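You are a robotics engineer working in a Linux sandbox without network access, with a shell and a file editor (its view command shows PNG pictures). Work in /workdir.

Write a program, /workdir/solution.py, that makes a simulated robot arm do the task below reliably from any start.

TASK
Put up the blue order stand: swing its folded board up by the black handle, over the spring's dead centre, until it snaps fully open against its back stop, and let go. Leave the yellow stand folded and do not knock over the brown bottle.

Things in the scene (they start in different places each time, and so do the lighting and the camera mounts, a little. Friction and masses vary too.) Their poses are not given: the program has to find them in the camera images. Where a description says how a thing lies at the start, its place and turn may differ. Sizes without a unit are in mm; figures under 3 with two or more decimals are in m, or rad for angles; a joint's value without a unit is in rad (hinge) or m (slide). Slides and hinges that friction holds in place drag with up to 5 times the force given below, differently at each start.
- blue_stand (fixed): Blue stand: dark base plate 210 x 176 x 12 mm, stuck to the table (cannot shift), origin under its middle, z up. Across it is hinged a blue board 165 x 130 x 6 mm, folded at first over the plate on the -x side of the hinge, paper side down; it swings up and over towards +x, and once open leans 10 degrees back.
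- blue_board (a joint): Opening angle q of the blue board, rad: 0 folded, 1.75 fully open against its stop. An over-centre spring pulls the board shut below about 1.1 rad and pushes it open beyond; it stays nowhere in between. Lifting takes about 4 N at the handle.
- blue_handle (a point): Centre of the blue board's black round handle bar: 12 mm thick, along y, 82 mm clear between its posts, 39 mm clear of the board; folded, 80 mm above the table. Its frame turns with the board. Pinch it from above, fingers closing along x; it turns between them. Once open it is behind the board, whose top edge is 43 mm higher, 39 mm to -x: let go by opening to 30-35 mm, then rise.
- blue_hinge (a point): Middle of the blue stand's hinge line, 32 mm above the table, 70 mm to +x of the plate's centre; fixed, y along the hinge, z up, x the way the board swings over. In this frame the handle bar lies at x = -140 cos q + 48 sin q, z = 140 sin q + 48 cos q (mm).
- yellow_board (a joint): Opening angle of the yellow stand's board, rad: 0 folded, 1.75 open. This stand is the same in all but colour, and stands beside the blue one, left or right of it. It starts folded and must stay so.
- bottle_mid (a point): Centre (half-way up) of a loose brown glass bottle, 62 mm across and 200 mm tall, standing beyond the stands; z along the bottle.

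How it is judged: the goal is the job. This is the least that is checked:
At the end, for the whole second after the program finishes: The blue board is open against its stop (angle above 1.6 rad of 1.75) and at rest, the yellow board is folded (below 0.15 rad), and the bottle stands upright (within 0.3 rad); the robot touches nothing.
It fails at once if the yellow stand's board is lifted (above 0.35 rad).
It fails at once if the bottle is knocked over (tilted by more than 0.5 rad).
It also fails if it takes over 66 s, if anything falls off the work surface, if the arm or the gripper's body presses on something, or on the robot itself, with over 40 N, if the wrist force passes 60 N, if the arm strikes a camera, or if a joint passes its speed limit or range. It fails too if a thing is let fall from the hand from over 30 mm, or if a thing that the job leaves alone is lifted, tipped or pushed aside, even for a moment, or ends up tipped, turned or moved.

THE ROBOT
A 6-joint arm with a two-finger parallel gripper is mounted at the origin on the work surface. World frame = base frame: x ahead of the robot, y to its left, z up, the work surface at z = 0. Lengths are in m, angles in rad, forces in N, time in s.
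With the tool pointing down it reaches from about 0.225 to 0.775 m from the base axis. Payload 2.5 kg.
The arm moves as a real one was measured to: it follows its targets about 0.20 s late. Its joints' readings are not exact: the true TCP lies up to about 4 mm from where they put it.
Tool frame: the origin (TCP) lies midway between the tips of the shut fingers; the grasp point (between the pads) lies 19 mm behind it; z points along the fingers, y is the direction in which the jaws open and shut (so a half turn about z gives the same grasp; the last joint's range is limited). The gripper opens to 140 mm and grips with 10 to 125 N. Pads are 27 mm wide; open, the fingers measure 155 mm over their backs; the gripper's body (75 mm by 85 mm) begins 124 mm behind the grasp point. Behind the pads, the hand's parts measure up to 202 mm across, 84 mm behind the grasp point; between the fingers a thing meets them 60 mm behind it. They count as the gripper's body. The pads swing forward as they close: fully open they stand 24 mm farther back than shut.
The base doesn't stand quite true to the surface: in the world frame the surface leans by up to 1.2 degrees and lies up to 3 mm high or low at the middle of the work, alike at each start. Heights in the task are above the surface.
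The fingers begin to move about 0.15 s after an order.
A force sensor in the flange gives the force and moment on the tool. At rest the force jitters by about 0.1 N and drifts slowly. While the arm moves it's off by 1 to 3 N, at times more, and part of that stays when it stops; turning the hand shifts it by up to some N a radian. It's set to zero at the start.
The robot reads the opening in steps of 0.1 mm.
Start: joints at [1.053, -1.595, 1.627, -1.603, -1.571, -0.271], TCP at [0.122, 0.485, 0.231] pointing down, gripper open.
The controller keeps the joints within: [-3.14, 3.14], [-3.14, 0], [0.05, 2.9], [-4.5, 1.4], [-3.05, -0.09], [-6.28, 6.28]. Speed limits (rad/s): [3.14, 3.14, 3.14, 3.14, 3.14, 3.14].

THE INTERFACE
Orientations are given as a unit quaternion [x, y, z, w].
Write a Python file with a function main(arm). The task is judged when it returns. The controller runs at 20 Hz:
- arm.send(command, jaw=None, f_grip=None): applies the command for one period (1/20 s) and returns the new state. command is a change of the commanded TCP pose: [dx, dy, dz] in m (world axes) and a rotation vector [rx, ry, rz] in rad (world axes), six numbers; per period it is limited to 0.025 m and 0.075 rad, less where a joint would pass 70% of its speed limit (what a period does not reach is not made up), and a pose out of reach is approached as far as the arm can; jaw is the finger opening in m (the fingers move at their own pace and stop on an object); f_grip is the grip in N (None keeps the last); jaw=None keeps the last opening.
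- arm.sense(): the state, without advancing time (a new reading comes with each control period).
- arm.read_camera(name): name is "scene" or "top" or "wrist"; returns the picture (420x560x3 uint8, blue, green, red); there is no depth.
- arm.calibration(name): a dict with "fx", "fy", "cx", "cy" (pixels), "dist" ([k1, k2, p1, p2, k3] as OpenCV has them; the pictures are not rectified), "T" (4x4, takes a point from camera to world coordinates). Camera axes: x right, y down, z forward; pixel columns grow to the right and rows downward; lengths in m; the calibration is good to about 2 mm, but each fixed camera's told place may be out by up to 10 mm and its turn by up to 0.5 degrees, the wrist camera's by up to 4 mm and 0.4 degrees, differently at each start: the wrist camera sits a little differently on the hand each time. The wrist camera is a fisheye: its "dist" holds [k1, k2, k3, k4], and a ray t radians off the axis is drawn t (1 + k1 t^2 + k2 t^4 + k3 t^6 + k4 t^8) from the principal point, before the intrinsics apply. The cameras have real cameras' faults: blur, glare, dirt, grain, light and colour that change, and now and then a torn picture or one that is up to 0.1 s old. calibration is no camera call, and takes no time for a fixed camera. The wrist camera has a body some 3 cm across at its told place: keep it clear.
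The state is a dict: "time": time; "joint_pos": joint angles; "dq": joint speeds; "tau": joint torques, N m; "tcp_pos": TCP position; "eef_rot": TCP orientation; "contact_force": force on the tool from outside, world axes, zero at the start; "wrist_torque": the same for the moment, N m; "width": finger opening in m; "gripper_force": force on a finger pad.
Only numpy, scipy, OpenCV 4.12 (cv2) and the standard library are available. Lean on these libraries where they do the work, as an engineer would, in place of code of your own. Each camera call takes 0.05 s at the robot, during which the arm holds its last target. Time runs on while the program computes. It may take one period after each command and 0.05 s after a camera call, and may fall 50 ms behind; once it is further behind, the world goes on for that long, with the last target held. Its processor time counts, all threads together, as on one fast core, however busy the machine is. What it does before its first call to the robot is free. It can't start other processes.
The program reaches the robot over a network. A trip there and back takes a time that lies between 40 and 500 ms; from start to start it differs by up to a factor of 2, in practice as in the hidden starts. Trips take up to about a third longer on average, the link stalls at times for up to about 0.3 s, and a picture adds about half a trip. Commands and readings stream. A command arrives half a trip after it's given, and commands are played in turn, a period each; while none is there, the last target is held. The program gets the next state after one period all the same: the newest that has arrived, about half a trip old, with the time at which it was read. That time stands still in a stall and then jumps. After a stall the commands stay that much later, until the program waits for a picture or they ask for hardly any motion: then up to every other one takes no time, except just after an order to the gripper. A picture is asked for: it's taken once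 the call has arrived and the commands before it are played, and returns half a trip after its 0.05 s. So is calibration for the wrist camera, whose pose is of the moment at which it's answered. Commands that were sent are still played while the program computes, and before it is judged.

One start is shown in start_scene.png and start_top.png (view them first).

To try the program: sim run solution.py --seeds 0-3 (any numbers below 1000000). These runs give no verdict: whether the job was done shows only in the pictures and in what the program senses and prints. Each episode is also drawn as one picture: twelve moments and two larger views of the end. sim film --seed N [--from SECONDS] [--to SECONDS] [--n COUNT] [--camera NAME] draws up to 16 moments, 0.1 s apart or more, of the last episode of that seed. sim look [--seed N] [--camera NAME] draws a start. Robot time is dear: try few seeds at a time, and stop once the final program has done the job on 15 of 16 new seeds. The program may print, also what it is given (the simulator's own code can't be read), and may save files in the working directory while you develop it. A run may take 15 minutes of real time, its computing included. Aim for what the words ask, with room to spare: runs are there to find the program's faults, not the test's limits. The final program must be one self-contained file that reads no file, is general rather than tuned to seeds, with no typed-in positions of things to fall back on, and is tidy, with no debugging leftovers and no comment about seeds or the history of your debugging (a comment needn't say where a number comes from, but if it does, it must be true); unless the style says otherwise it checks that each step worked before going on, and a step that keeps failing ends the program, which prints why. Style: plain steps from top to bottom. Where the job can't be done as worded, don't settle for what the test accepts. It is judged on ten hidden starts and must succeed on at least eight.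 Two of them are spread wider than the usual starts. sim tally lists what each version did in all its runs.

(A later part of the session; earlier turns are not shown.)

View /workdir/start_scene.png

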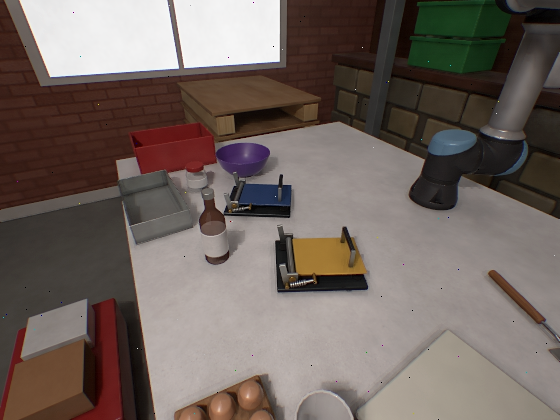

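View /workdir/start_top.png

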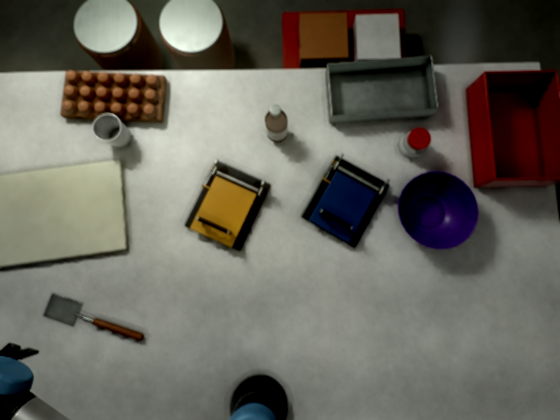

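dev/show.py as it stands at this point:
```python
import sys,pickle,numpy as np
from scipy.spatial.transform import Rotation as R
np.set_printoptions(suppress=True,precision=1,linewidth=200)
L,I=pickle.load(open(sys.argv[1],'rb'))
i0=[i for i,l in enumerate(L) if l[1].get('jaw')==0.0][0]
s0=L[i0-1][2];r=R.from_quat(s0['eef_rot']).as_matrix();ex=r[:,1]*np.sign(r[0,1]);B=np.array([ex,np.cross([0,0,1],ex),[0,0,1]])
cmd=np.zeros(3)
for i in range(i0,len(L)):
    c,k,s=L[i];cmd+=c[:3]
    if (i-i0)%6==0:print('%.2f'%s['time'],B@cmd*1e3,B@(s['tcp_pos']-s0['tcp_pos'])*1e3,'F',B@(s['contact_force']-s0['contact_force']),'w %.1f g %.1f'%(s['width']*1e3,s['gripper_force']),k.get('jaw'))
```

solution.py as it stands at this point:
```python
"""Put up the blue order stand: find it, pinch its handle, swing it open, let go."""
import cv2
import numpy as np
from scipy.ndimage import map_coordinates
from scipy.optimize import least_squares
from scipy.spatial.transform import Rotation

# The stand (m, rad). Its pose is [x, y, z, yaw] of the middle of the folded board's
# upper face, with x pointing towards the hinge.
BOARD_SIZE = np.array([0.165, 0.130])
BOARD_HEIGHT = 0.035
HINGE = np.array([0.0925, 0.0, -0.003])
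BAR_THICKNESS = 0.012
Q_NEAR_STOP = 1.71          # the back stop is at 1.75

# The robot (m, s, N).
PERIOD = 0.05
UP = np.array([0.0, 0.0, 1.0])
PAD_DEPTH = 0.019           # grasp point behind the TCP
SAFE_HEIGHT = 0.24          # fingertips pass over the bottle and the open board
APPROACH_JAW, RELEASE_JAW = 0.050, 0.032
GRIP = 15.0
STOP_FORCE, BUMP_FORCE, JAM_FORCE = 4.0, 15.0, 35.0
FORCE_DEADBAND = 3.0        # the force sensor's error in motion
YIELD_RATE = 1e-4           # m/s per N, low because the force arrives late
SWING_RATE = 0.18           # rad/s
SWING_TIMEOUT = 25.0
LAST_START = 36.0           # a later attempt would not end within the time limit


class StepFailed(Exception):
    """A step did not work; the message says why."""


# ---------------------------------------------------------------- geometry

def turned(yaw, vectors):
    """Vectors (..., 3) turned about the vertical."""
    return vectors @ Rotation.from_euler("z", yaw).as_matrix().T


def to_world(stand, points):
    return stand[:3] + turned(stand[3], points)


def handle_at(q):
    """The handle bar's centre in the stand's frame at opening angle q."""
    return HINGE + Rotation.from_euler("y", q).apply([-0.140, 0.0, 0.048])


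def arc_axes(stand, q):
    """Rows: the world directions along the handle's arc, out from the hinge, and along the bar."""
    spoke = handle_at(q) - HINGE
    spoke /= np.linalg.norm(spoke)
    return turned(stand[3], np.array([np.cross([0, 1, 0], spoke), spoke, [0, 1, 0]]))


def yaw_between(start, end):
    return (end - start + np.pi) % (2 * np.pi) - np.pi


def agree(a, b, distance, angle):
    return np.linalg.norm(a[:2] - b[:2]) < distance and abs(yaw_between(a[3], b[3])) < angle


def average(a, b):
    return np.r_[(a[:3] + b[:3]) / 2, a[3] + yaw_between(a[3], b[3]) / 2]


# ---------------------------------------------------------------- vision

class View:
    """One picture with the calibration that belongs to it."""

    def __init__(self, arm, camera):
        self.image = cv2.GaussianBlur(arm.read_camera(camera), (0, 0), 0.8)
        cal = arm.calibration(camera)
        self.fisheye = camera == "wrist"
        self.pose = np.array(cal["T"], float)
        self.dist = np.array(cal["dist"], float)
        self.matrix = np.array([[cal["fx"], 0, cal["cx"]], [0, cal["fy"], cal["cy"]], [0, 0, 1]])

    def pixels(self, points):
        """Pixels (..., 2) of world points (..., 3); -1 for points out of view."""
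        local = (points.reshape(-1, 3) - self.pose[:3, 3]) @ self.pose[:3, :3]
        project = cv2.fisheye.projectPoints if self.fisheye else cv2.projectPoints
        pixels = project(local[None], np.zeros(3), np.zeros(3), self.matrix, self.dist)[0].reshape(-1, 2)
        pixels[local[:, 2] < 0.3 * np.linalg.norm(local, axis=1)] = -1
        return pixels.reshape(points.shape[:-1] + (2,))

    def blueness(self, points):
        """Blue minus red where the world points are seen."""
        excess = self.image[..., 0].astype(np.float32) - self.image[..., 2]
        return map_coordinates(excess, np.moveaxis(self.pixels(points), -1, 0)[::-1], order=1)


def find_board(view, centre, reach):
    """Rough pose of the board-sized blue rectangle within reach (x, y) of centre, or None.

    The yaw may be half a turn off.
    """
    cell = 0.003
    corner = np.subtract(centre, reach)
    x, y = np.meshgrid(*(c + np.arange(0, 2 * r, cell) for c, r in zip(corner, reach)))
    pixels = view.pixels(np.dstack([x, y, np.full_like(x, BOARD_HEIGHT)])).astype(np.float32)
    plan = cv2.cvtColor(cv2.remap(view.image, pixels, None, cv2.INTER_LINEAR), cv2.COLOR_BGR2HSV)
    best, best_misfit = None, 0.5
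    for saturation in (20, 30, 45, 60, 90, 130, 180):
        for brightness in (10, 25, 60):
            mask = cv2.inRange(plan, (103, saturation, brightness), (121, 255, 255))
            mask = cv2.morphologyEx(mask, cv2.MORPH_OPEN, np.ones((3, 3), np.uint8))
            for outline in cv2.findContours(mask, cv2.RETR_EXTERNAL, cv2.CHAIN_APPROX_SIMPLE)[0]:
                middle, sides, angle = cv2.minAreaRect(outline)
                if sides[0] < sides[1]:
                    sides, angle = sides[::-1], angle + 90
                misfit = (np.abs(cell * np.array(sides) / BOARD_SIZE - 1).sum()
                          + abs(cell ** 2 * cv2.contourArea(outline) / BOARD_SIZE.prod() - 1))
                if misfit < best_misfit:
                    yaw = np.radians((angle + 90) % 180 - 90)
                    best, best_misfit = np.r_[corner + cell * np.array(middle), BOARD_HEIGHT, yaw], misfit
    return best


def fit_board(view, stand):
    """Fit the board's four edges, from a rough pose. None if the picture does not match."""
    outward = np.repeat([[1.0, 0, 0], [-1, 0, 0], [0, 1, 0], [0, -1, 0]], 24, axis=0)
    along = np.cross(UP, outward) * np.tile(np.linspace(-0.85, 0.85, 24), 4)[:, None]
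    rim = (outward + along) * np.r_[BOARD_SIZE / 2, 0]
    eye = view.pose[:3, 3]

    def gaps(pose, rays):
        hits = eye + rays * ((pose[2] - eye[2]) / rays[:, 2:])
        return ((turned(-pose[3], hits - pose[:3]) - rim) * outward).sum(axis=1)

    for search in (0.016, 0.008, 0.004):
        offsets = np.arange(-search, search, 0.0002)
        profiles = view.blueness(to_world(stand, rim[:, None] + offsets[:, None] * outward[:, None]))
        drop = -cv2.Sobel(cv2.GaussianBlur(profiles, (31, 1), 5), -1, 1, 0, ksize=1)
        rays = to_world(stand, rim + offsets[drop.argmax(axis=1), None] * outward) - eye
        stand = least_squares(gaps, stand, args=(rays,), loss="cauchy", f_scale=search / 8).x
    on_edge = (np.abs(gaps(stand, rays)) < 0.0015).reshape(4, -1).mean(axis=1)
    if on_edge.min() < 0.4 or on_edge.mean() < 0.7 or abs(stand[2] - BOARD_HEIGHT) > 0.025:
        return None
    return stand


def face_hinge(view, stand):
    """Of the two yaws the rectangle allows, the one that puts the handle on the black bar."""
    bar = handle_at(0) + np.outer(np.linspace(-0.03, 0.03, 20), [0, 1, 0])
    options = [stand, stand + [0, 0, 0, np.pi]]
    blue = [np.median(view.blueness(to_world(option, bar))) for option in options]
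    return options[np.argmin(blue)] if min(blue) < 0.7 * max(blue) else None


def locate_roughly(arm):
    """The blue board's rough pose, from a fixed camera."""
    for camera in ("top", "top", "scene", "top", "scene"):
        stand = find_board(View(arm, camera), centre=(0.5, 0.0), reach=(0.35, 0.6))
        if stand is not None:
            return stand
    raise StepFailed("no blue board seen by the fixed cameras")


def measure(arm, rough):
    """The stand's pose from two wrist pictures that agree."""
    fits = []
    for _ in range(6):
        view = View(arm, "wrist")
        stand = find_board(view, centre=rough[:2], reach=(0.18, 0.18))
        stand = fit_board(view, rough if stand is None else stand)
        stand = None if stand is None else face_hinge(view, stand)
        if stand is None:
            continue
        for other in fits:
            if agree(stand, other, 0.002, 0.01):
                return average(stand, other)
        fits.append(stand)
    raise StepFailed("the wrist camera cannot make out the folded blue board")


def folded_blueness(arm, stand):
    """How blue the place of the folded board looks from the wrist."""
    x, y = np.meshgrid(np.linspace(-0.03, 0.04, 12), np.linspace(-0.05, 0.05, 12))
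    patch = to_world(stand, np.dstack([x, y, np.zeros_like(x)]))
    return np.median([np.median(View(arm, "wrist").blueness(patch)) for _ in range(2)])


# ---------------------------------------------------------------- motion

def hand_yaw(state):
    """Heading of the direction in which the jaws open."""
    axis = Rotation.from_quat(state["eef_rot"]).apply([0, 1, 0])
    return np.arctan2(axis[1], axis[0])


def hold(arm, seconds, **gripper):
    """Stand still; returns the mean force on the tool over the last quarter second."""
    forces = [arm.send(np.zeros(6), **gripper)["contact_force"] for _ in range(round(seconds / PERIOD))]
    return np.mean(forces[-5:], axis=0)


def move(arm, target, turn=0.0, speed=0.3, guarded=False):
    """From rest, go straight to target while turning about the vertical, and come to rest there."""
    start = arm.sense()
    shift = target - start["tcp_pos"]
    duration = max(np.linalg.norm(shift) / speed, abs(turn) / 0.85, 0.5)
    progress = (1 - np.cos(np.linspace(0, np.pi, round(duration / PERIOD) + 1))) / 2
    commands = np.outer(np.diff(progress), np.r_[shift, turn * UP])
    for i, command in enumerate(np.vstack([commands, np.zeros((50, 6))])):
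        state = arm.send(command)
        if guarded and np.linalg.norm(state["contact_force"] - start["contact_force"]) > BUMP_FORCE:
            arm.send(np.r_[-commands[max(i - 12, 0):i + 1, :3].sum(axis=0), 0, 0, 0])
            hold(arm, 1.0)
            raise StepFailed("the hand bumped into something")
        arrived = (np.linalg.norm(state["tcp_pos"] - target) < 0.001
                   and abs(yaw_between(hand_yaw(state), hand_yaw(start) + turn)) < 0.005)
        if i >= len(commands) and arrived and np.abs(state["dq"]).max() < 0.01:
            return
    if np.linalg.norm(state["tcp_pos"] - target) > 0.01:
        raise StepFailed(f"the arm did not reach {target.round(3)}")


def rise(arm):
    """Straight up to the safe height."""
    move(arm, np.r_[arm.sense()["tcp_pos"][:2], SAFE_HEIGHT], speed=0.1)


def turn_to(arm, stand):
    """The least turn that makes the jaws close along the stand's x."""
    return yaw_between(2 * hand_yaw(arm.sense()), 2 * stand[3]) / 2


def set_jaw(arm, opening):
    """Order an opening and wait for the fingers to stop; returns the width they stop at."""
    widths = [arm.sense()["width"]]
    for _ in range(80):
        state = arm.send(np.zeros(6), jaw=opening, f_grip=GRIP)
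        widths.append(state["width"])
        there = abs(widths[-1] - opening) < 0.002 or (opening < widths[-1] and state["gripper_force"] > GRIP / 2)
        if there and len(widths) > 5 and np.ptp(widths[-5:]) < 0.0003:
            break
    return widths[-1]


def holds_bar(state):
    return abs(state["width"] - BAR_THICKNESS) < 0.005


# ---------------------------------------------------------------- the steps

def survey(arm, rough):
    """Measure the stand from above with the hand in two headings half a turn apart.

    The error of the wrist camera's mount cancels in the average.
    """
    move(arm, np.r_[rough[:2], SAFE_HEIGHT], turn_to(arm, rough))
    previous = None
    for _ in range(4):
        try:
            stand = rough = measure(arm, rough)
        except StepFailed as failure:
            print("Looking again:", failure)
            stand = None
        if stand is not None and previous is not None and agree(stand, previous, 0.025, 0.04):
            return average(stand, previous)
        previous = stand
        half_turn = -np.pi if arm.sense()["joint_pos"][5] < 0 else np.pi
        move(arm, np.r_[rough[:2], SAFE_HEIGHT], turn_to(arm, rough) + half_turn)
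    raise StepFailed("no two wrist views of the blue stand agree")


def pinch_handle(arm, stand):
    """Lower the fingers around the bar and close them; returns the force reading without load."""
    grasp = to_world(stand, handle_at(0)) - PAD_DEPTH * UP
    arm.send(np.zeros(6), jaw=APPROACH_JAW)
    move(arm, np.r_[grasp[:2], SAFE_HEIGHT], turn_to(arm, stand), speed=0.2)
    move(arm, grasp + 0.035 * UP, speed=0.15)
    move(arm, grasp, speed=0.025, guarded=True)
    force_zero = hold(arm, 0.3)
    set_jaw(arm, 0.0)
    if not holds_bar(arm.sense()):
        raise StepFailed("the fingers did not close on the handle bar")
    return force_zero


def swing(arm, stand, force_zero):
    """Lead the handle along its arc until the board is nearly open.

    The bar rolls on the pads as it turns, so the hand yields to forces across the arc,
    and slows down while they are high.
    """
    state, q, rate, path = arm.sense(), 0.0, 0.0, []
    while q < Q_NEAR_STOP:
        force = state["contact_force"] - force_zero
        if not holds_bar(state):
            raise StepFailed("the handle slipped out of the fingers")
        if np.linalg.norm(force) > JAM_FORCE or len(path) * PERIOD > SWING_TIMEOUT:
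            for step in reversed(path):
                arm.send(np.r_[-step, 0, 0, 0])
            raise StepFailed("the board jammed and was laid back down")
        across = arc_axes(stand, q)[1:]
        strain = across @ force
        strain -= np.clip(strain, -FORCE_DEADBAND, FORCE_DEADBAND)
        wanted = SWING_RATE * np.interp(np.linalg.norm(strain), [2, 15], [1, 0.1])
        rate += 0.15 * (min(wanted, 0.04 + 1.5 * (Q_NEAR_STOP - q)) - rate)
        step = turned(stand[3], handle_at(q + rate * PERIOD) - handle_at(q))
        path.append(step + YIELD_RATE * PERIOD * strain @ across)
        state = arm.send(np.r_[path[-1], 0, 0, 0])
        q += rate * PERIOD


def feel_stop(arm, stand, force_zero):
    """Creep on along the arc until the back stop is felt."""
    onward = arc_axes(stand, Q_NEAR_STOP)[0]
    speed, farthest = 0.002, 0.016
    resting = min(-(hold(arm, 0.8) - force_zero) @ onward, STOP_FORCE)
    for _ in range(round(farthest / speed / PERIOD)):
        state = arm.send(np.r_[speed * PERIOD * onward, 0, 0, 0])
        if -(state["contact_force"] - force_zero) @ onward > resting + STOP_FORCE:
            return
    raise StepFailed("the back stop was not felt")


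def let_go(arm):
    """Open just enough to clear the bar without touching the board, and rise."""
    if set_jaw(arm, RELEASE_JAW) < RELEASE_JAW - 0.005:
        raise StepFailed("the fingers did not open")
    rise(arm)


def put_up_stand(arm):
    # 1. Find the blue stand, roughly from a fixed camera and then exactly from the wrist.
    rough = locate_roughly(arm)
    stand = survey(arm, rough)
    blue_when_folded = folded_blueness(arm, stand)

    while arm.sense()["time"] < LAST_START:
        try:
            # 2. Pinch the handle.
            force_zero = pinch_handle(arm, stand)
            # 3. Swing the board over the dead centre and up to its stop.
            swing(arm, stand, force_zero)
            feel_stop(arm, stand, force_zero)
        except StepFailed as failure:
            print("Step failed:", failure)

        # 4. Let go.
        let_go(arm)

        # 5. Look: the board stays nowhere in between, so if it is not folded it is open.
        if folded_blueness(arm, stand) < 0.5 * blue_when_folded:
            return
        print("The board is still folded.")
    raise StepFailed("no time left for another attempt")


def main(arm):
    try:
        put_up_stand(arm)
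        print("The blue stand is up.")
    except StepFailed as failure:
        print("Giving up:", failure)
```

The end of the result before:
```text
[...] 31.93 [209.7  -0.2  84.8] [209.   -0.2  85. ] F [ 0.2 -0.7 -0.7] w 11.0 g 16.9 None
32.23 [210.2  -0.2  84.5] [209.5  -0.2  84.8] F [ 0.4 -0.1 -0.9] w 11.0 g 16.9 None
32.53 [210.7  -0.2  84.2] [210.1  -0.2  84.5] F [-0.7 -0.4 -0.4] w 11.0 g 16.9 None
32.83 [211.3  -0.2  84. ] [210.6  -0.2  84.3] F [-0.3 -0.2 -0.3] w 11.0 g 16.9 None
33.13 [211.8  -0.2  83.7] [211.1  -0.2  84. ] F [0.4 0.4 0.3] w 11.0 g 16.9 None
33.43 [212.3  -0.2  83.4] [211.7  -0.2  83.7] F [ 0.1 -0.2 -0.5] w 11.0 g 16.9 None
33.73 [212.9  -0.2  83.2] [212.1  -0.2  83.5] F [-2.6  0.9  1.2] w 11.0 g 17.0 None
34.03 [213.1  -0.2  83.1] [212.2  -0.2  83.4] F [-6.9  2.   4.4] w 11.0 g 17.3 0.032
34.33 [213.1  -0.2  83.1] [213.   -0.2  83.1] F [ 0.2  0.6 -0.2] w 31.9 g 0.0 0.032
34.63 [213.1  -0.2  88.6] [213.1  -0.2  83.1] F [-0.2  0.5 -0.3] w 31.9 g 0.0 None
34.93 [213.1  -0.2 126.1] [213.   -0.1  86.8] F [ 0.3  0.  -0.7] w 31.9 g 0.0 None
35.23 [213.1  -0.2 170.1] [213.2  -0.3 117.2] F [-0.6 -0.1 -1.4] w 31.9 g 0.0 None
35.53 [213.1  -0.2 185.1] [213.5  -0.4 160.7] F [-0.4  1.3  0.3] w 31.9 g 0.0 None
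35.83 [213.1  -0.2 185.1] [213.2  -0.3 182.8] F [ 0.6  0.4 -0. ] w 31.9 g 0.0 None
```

```bash
cd /workdir; python3 dev/show.py logs/003* | cut -c1-100 | awk 'NR%2==0' | head -36; rm -f pics/look_*; for s in $(seq 20 55); do sim look --seed $s --camera top; done > looks.txt; cat > dev/tops.py <<'E'
import sys,pickle,glob;sys.path.insert(0,'/workdir')
from solution import *
b,D=pickle.load(open('dev/d_497_-232.pkl','rb'))
class A:
    def __init__(s,im,c):s.im=im;s.c=c
    def read_camera(s,n):return s.im
    def calibration(s,n):return s.c
out=[]
for l in open('looks.txt'):
    im=cv2.imread(l.split()[-1]);v=View(A(im,D[0][2]),'top');r=find_board(v,(.5,0),(.35,.6))
    if r is not None:
        c=v.pixels(to_world(r,np.array([[1,1,0],[1,-1,0],[-1,-1,0],[-1,1,0]])*[.0825,.065,0]))
        cv2.polylines(im,[c.round().astype(np.int32)],True,(0,255,0))
        print(r.round(2), np.linalg.norm(to_world(r,handle_at(1.75))[:2]).round(3))
    else: print(None)
    out.append(im[90:300,130:450])
cv2.imwrite('m.png',np.vstack([np.hstack(out[6*i:6*i+6]) for i in range(6)]))
E
python3 dev/tops.py
```

View /workdir/m.png

```text
17.00 [0. 0. 0.] [-0. -0. -0.] F [-0.4  0.  -0.1] w 50.0 g 0.0 0.0
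17.61 [ 0.2 -0.   0.8] [-0.5 -0.  -0. ] F [-6.9  0.2  5.8] w 11.1 g 17.3 None
18.20 [ 3.6 -0.  10.1] [-0.   0.   1.8] F [-2.8 -0.9 -3.9] w 11.1 g 16.4 None
18.81 [10.1 -0.  23.5] [ 4.  -0.1 12.3] F [-5.4 -2.4 -3.6] w 11.1 g 16.4 None
19.40 [18.2 -0.  36.7] [10.4 -0.2 25.6] F [-10.4  -3.    0.9] w 11.1 g 16.6 None
20.00 [24.3 -0.  45.9] [18.  -0.4 38.3] F [-15.9  -3.1   4.6] w 11.1 g 16.9 None
20.61 [27.6 -0.1 50.8] [23.8 -0.5 46.6] F [-12.9  -3.7   4. ] w 11.1 g 16.6 None
21.19 [32.9 -0.1 57.1] [27.4 -0.5 51.4] F [-8.8 -4.7  1.1] w 11.1 g 16.2 None
21.81 [41.8 -0.2 65.8] [33.6 -0.6 58.6] F [-9.5 -4.1  3.9] w 11.1 g 16.3 None
22.40 [49.  -0.2 72.3] [42.5 -0.7 67.3] F [-13.4  -3.7   9. ] w 11.1 g 16.7 None
23.01 [53.2 -0.3 76.2] [49.1 -0.8 73.3] F [-10.8  -3.6   7.6] w 11.1 g 16.4 None
23.59 [60.4 -0.3 81.3] [53.5 -0.8 76.9] F [-7.  -4.2  2.9] w 11.1 g 15.9 None
24.21 [71.5 -0.4 87.7] [62.1 -0.9 82.9] F [-10.1  -3.    8.3] w 11.1 g 16.3 None
24.81 [80.  -0.4 92.1] [73.  -0.9 88.9] F [-6.2 -3.2  4.8] w 11.1 g 15.9 None
25.41 [92.4 -0.4 96.8] [81.9 -0.9 93.2] F [-6.3 -3.1  5.2] w 11.1 g 16.0 None
26.01 [107.1  -0.5 100.7] [95.  -0.8 97.7] F [-3.2 -3.3  1.3] w 11.1 g 15.8 None
26.60 [122.7  -0.5 103. ] [109.9  -0.8 101.2] F [-2.1 -2.9 -0.7] w 11.1 g 15.9 None
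27.21 [138.7  -0.5 103.7] [125.9  -0.7 103.3] F [-1.2 -2.2  0.6] w 11.1 g 16.0 None
27.80 [154.6  -0.5 102.6] [141.6  -0.6 103.4] F [-0.4 -1.1 -1. ] w 11.1 g 16.1 None
28.41 [170.4  -0.5  99.8] [157.8  -0.5 102. ] F [-0.8 -0.3 -1.1] w 11.1 g 16.2 None
29.01 [185.7  -0.5  95.4] [173.5  -0.4  99. ] F [-0.  -0.2 -0.2] w 11.1 g 16.3 None
29.61 [199.7  -0.5  89.6] [188.   -0.3  94.3] F [-0.5  0.1 -1.6] w 11.1 g 16.4 None
30.20 [204.1  -0.5  87.5] [201.   -0.1  88.8] F [ 0.3  1.2 -0.7] w 11.1 g 16.5 None
30.80 [204.3  -0.5  87.4] [204.   -0.1  87.3] F [ 0.6  1.7 -1.2] w 11.1 g 16.5 None
31.41 [205.4  -0.5  86.8] [204.4  -0.1  87.2] F [ 0.3  1.3 -1. ] w 11.1 g 16.5 None
32.00 [206.5  -0.5  86.3] [205.5  -0.1  86.7] F [ 0.7  1.4 -1.1] w 11.1 g 16.5 None
32.61 [207.5  -0.5  85.7] [206.6  -0.1  86.1] F [-0.3  1.8 -1.2] w 11.1 g 16.5 None
33.20 [208.6  -0.5  85.2] [207.7  -0.1  85.6] F [ 0.1  1.9 -0.8] w 11.1 g 16.5 None
33.80 [209.7  -0.5  84.7] [208.7  -0.1  85. ] F [-0.1  1.3 -0.8] w 11.1 g 16.5 None
34.41 [210.7  -0.5  84.1] [209.8  -0.1  84.4] F [-0.1  1.8 -0.7] w 11.1 g 16.5 None
35.01 [211.8  -0.5  83.6] [210.8  -0.1  83.9] F [-0.4  1.8  0.3] w 11.1 g 16.6 None
35.61 [212.1  -0.5  83.4] [211.2  -0.1  83.8] F [-10.9   2.5   9. ] w 11.1 g 17.4 0.032
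36.20 [212.1  -0.5  98.8] [212.1  -0.4  83.4] F [-0.1  0.2 -0.2] w 31.9 g 0.0 None
36.81 [212.1  -0.5 175.9] [212.2  -0.5 113.4] F [ 0.1 -0.  -1.4] w 31.9 g 0.0 None
37.40 [212.1  -0.5 178.4] [212.2  -0.5 176.3] F [ 0.4  0.2 -1.4] w 31.9 g 0.0 None
[ 0.49 -0.26  0.04  0.2 ] 0.686
[ 0.57  0.14  0.04 -0.79] 0.69
[ 0.55 -0.27  0.04  0.29] 0.737
[ 0.57  0.16  0.04 -0.62] 0.708
[ 0.43 -0.25  0.04  0.07] 0.636
[0.5  0.09 0.04 0.17] 0.668
[ 0.58  0.18  0.04 -0.05] 0.761
[ 0.53 -0.21  0.04 -0.18] 0.735
[ 0.55  0.1   0.04 -0.1 ] 0.714
[ 0.51  0.08  0.04 -0.18] 0.67
[0.51 0.18 0.04 0.  ] 0.694
[ 0.49 -0.27  0.04 -0.27] 0.723
[ 0.56 -0.1   0.04  0.23] 0.728
[ 0.56 -0.12  0.04  0.19] 0.73
[ 0.55  0.05  0.04 -0.2 ] 0.716
[ 0.35 -0.28  0.04  0.42] 0.549
[ 0.45  0.11  0.04 -0.46] 0.595
[ 0.5  -0.12  0.04  0.34] 0.655
[ 0.59  0.17  0.04 -0.06] 0.771
[ 0.53 -0.22  0.04  0.  ] 0.731
[ 0.46 -0.1   0.04 -0.51] 0.631
[0.48 0.11 0.04 0.45] 0.652
[0.49 0.1  0.04 0.17] 0.662
[0.46 0.14 0.04 0.09] 0.645
[0.5  0.14 0.04 0.  ] 0.677
[0.47 0.2  0.04 0.1 ] 0.67
[0.42 0.18 0.04 0.34] 0.619
[ 0.49  0.23  0.04 -0.11] 0.684
[0.47 0.06 0.04 0.  ] 0.638
[0.45 0.19 0.04 0.03] 0.644
[0.47 0.05 0.04 0.  ] 0.633
[ 0.53 -0.11  0.04 -0.32] 0.706
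[ 0.5  -0.15  0.04 -0.64] 0.677
[ 0.54 -0.14  0.04  0.38] 0.699
[ 0.51 -0.29  0.04  0.  ] 0.739
[ 0.56 -0.13  0.04 -0.46] 0.734
```

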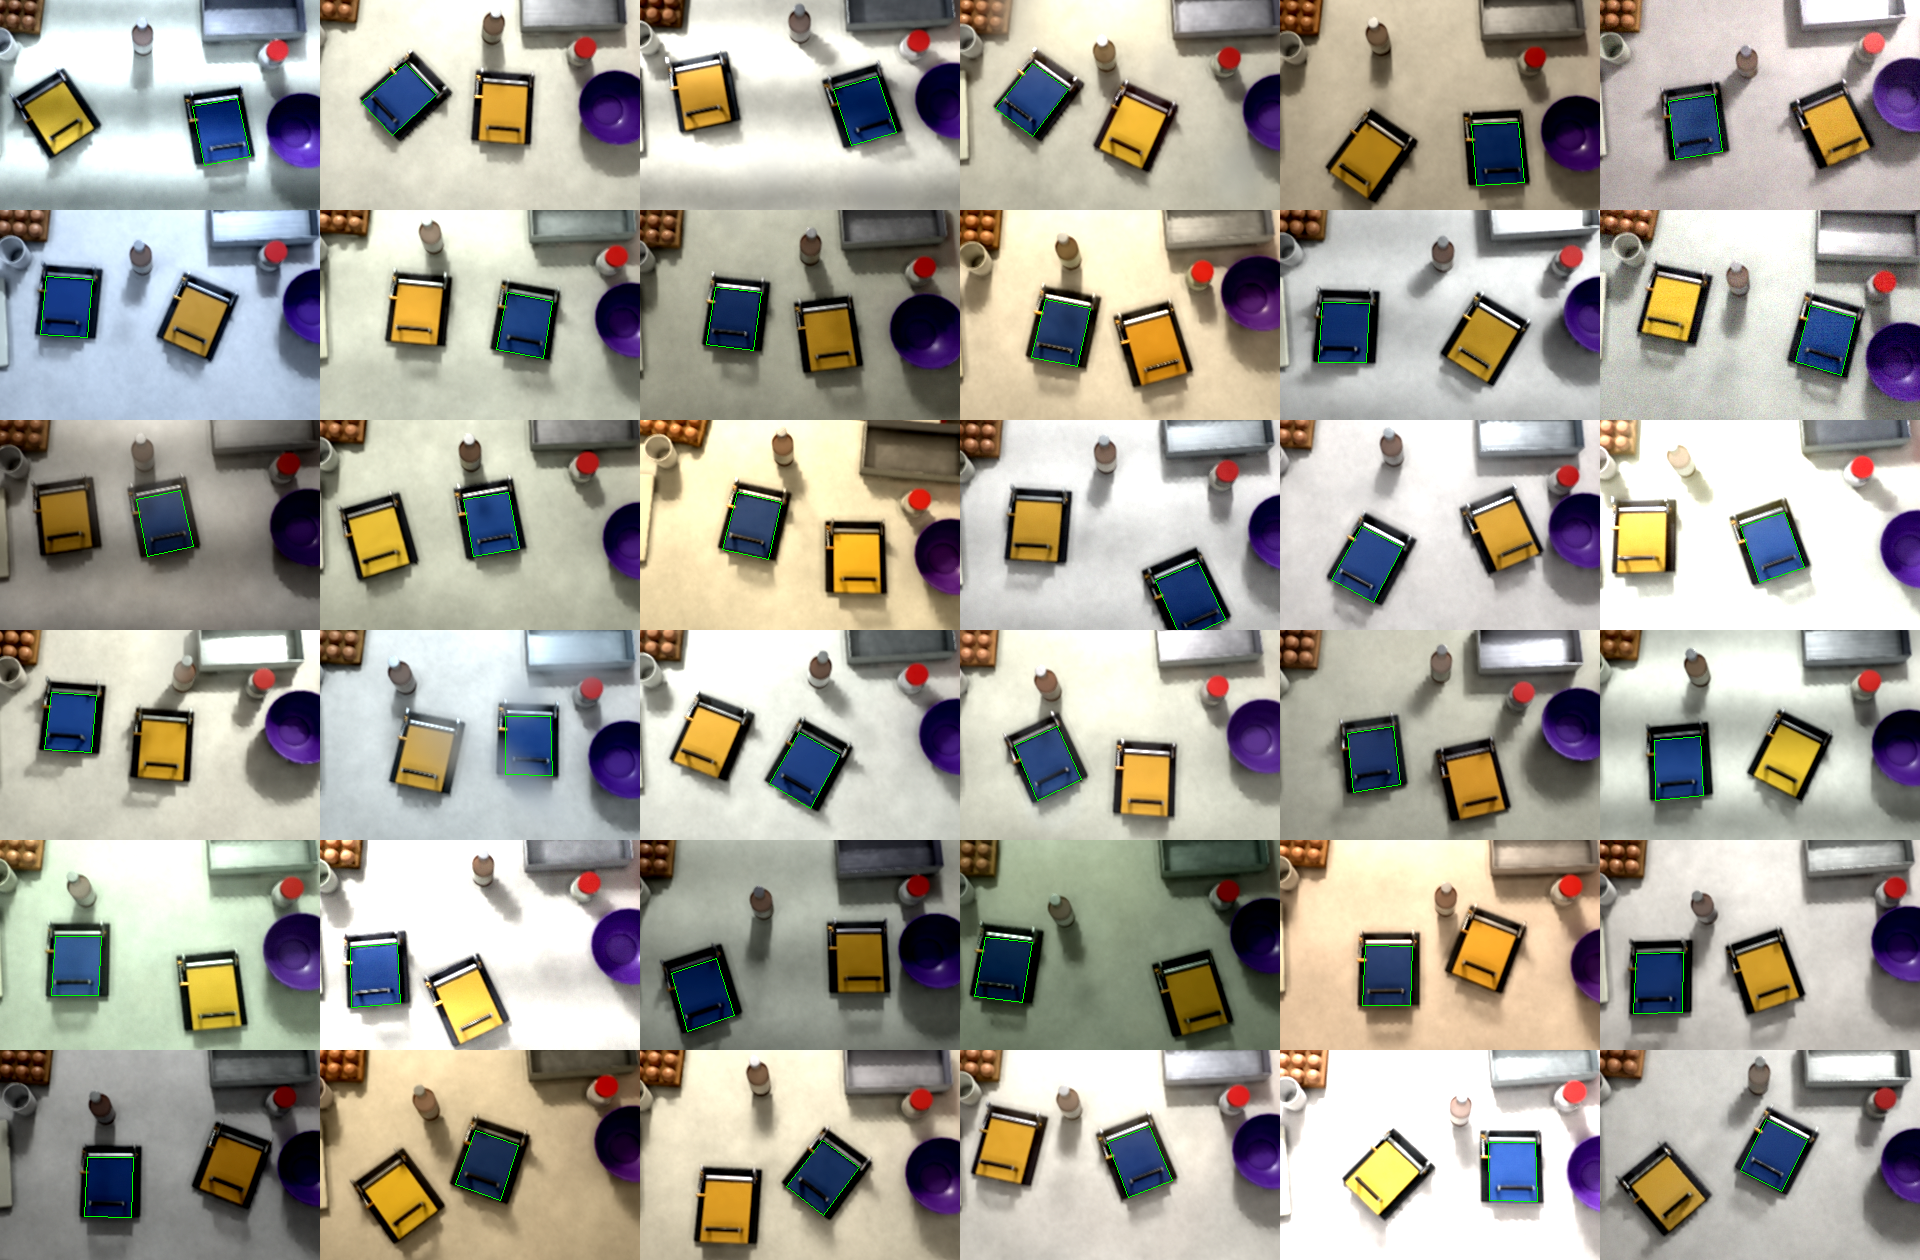

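```bash
cd /workdir; python3 - <<'E'
s=open('solution.py').read()
s=s.replace('''    """One picture with the calibration that belongs to it."""''','''    """One picture, white-balanced on the grey table that fills its middle, with its calibration."""''')
s=s.replace('''        self.image = cv2.GaussianBlur(arm.read_camera(camera), (0, 0), 0.8)
        cal = arm.calibration(camera)
''','''        image = cv2.GaussianBlur(arm.read_camera(camera), (0, 0), 0.8)
        cal = arm.calibration(camera)
        grey = np.median(image[70:320:4, 140:420:4], axis=(0, 1)) + 5
        self.image = cv2.transform(image, np.diag(grey.mean() / grey))
''')
open('solution.py','w').write(s)
E
cat > dev/aug.py <<'E'
import sys,pickle,glob;sys.path.insert(0,'/workdir')
from solution import *
class A:
    def __init__(s,im,c):s.im=im;s.c=c
    def read_camera(s,n):return s.im
    def calibration(s,n):return s.c
b,D=pickle.load(open('dev/d_497_-232.pkl','rb'));H=[]
for l in open('looks.txt'):
    v=View(A(cv2.imread(l.split()[-1]),D[0][2]),'top');r=find_board(v,(.5,0),(.35,.6))
    u=v.pixels(r[:3]).astype(int);H.append(int(np.median(cv2.cvtColor(v.image,cv2.COLOR_BGR2HSV)[u[1]-4:u[1]+4,u[0]-4:u[0]+4,0])))
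print(H)
rng=np.random.default_rng(0);E=[];fail=0;bad=[]
yy,xx=np.mgrid[:420,:560]
for fn in sorted(glob.glob('logs/*.pkl'))[1:]:
    L,I=pickle.load(open(fn,'rb'))
    rough=find_board(View(A(*I[0][1:3]),'top'),(.5,0),(.35,.6))
    for n,im,c,s in (I[1],I[3]):
        ref=measure(A(im,c),rough)
        for k in range(40):
            f=cv2.GaussianBlur(im.astype(np.float32),(0,0),rng.uniform(.3,1.8))*rng.uniform(.5,1.8)*rng.uniform(.8,1.2,3)
            g=rng.uniform(0,.7)*np.exp(-((xx-rng.uniform(200,360))**2+(yy-rng.uniform(130,270))**2)/2/rng.uniform(15,80)**2)[...,None]
            f=f*(1-g)+g*rng.choice([30,150,255])+rng.normal(0,rng.uniform(1,9),f.shape)
            f=f.clip(0,255).astype(np.uint8)
            try: r=measure(A(f,c),rough);E.append(np.r_[(r-ref)[:3]*1e3,np.degrees(yaw_between(r[3],ref[3]))])
            except StepFailed: fail+=1;bad.append(f[110:300,180:380])
E=np.abs(E);print(fail,len(E),np.percentile(E,[50,95,100],axis=0).round(2))
if bad: cv2.imwrite('m.png',np.hstack(bad[:9]))
E
python3 dev/aug.py
```

```text
[111, 111, 110, 111, 111, 110, 109, 110, 111, 111, 110, 110, 110, 111, 112, 110, 110, 110, 110, 110, 111, 111, 111, 111, 111, 111, 111, 109, 111, 110, 111, 111, 111, 111, 110, 111]
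30 210 [[1.8000e-01 2.0000e-01 7.7000e-01 1.0000e-01]
 [6.7000e-01 5.5000e-01 2.4800e+00 5.4000e-01]
 [3.4440e+01 1.6140e+01 4.2500e+00 1.7994e+02]]
```

View /workdir/m.png

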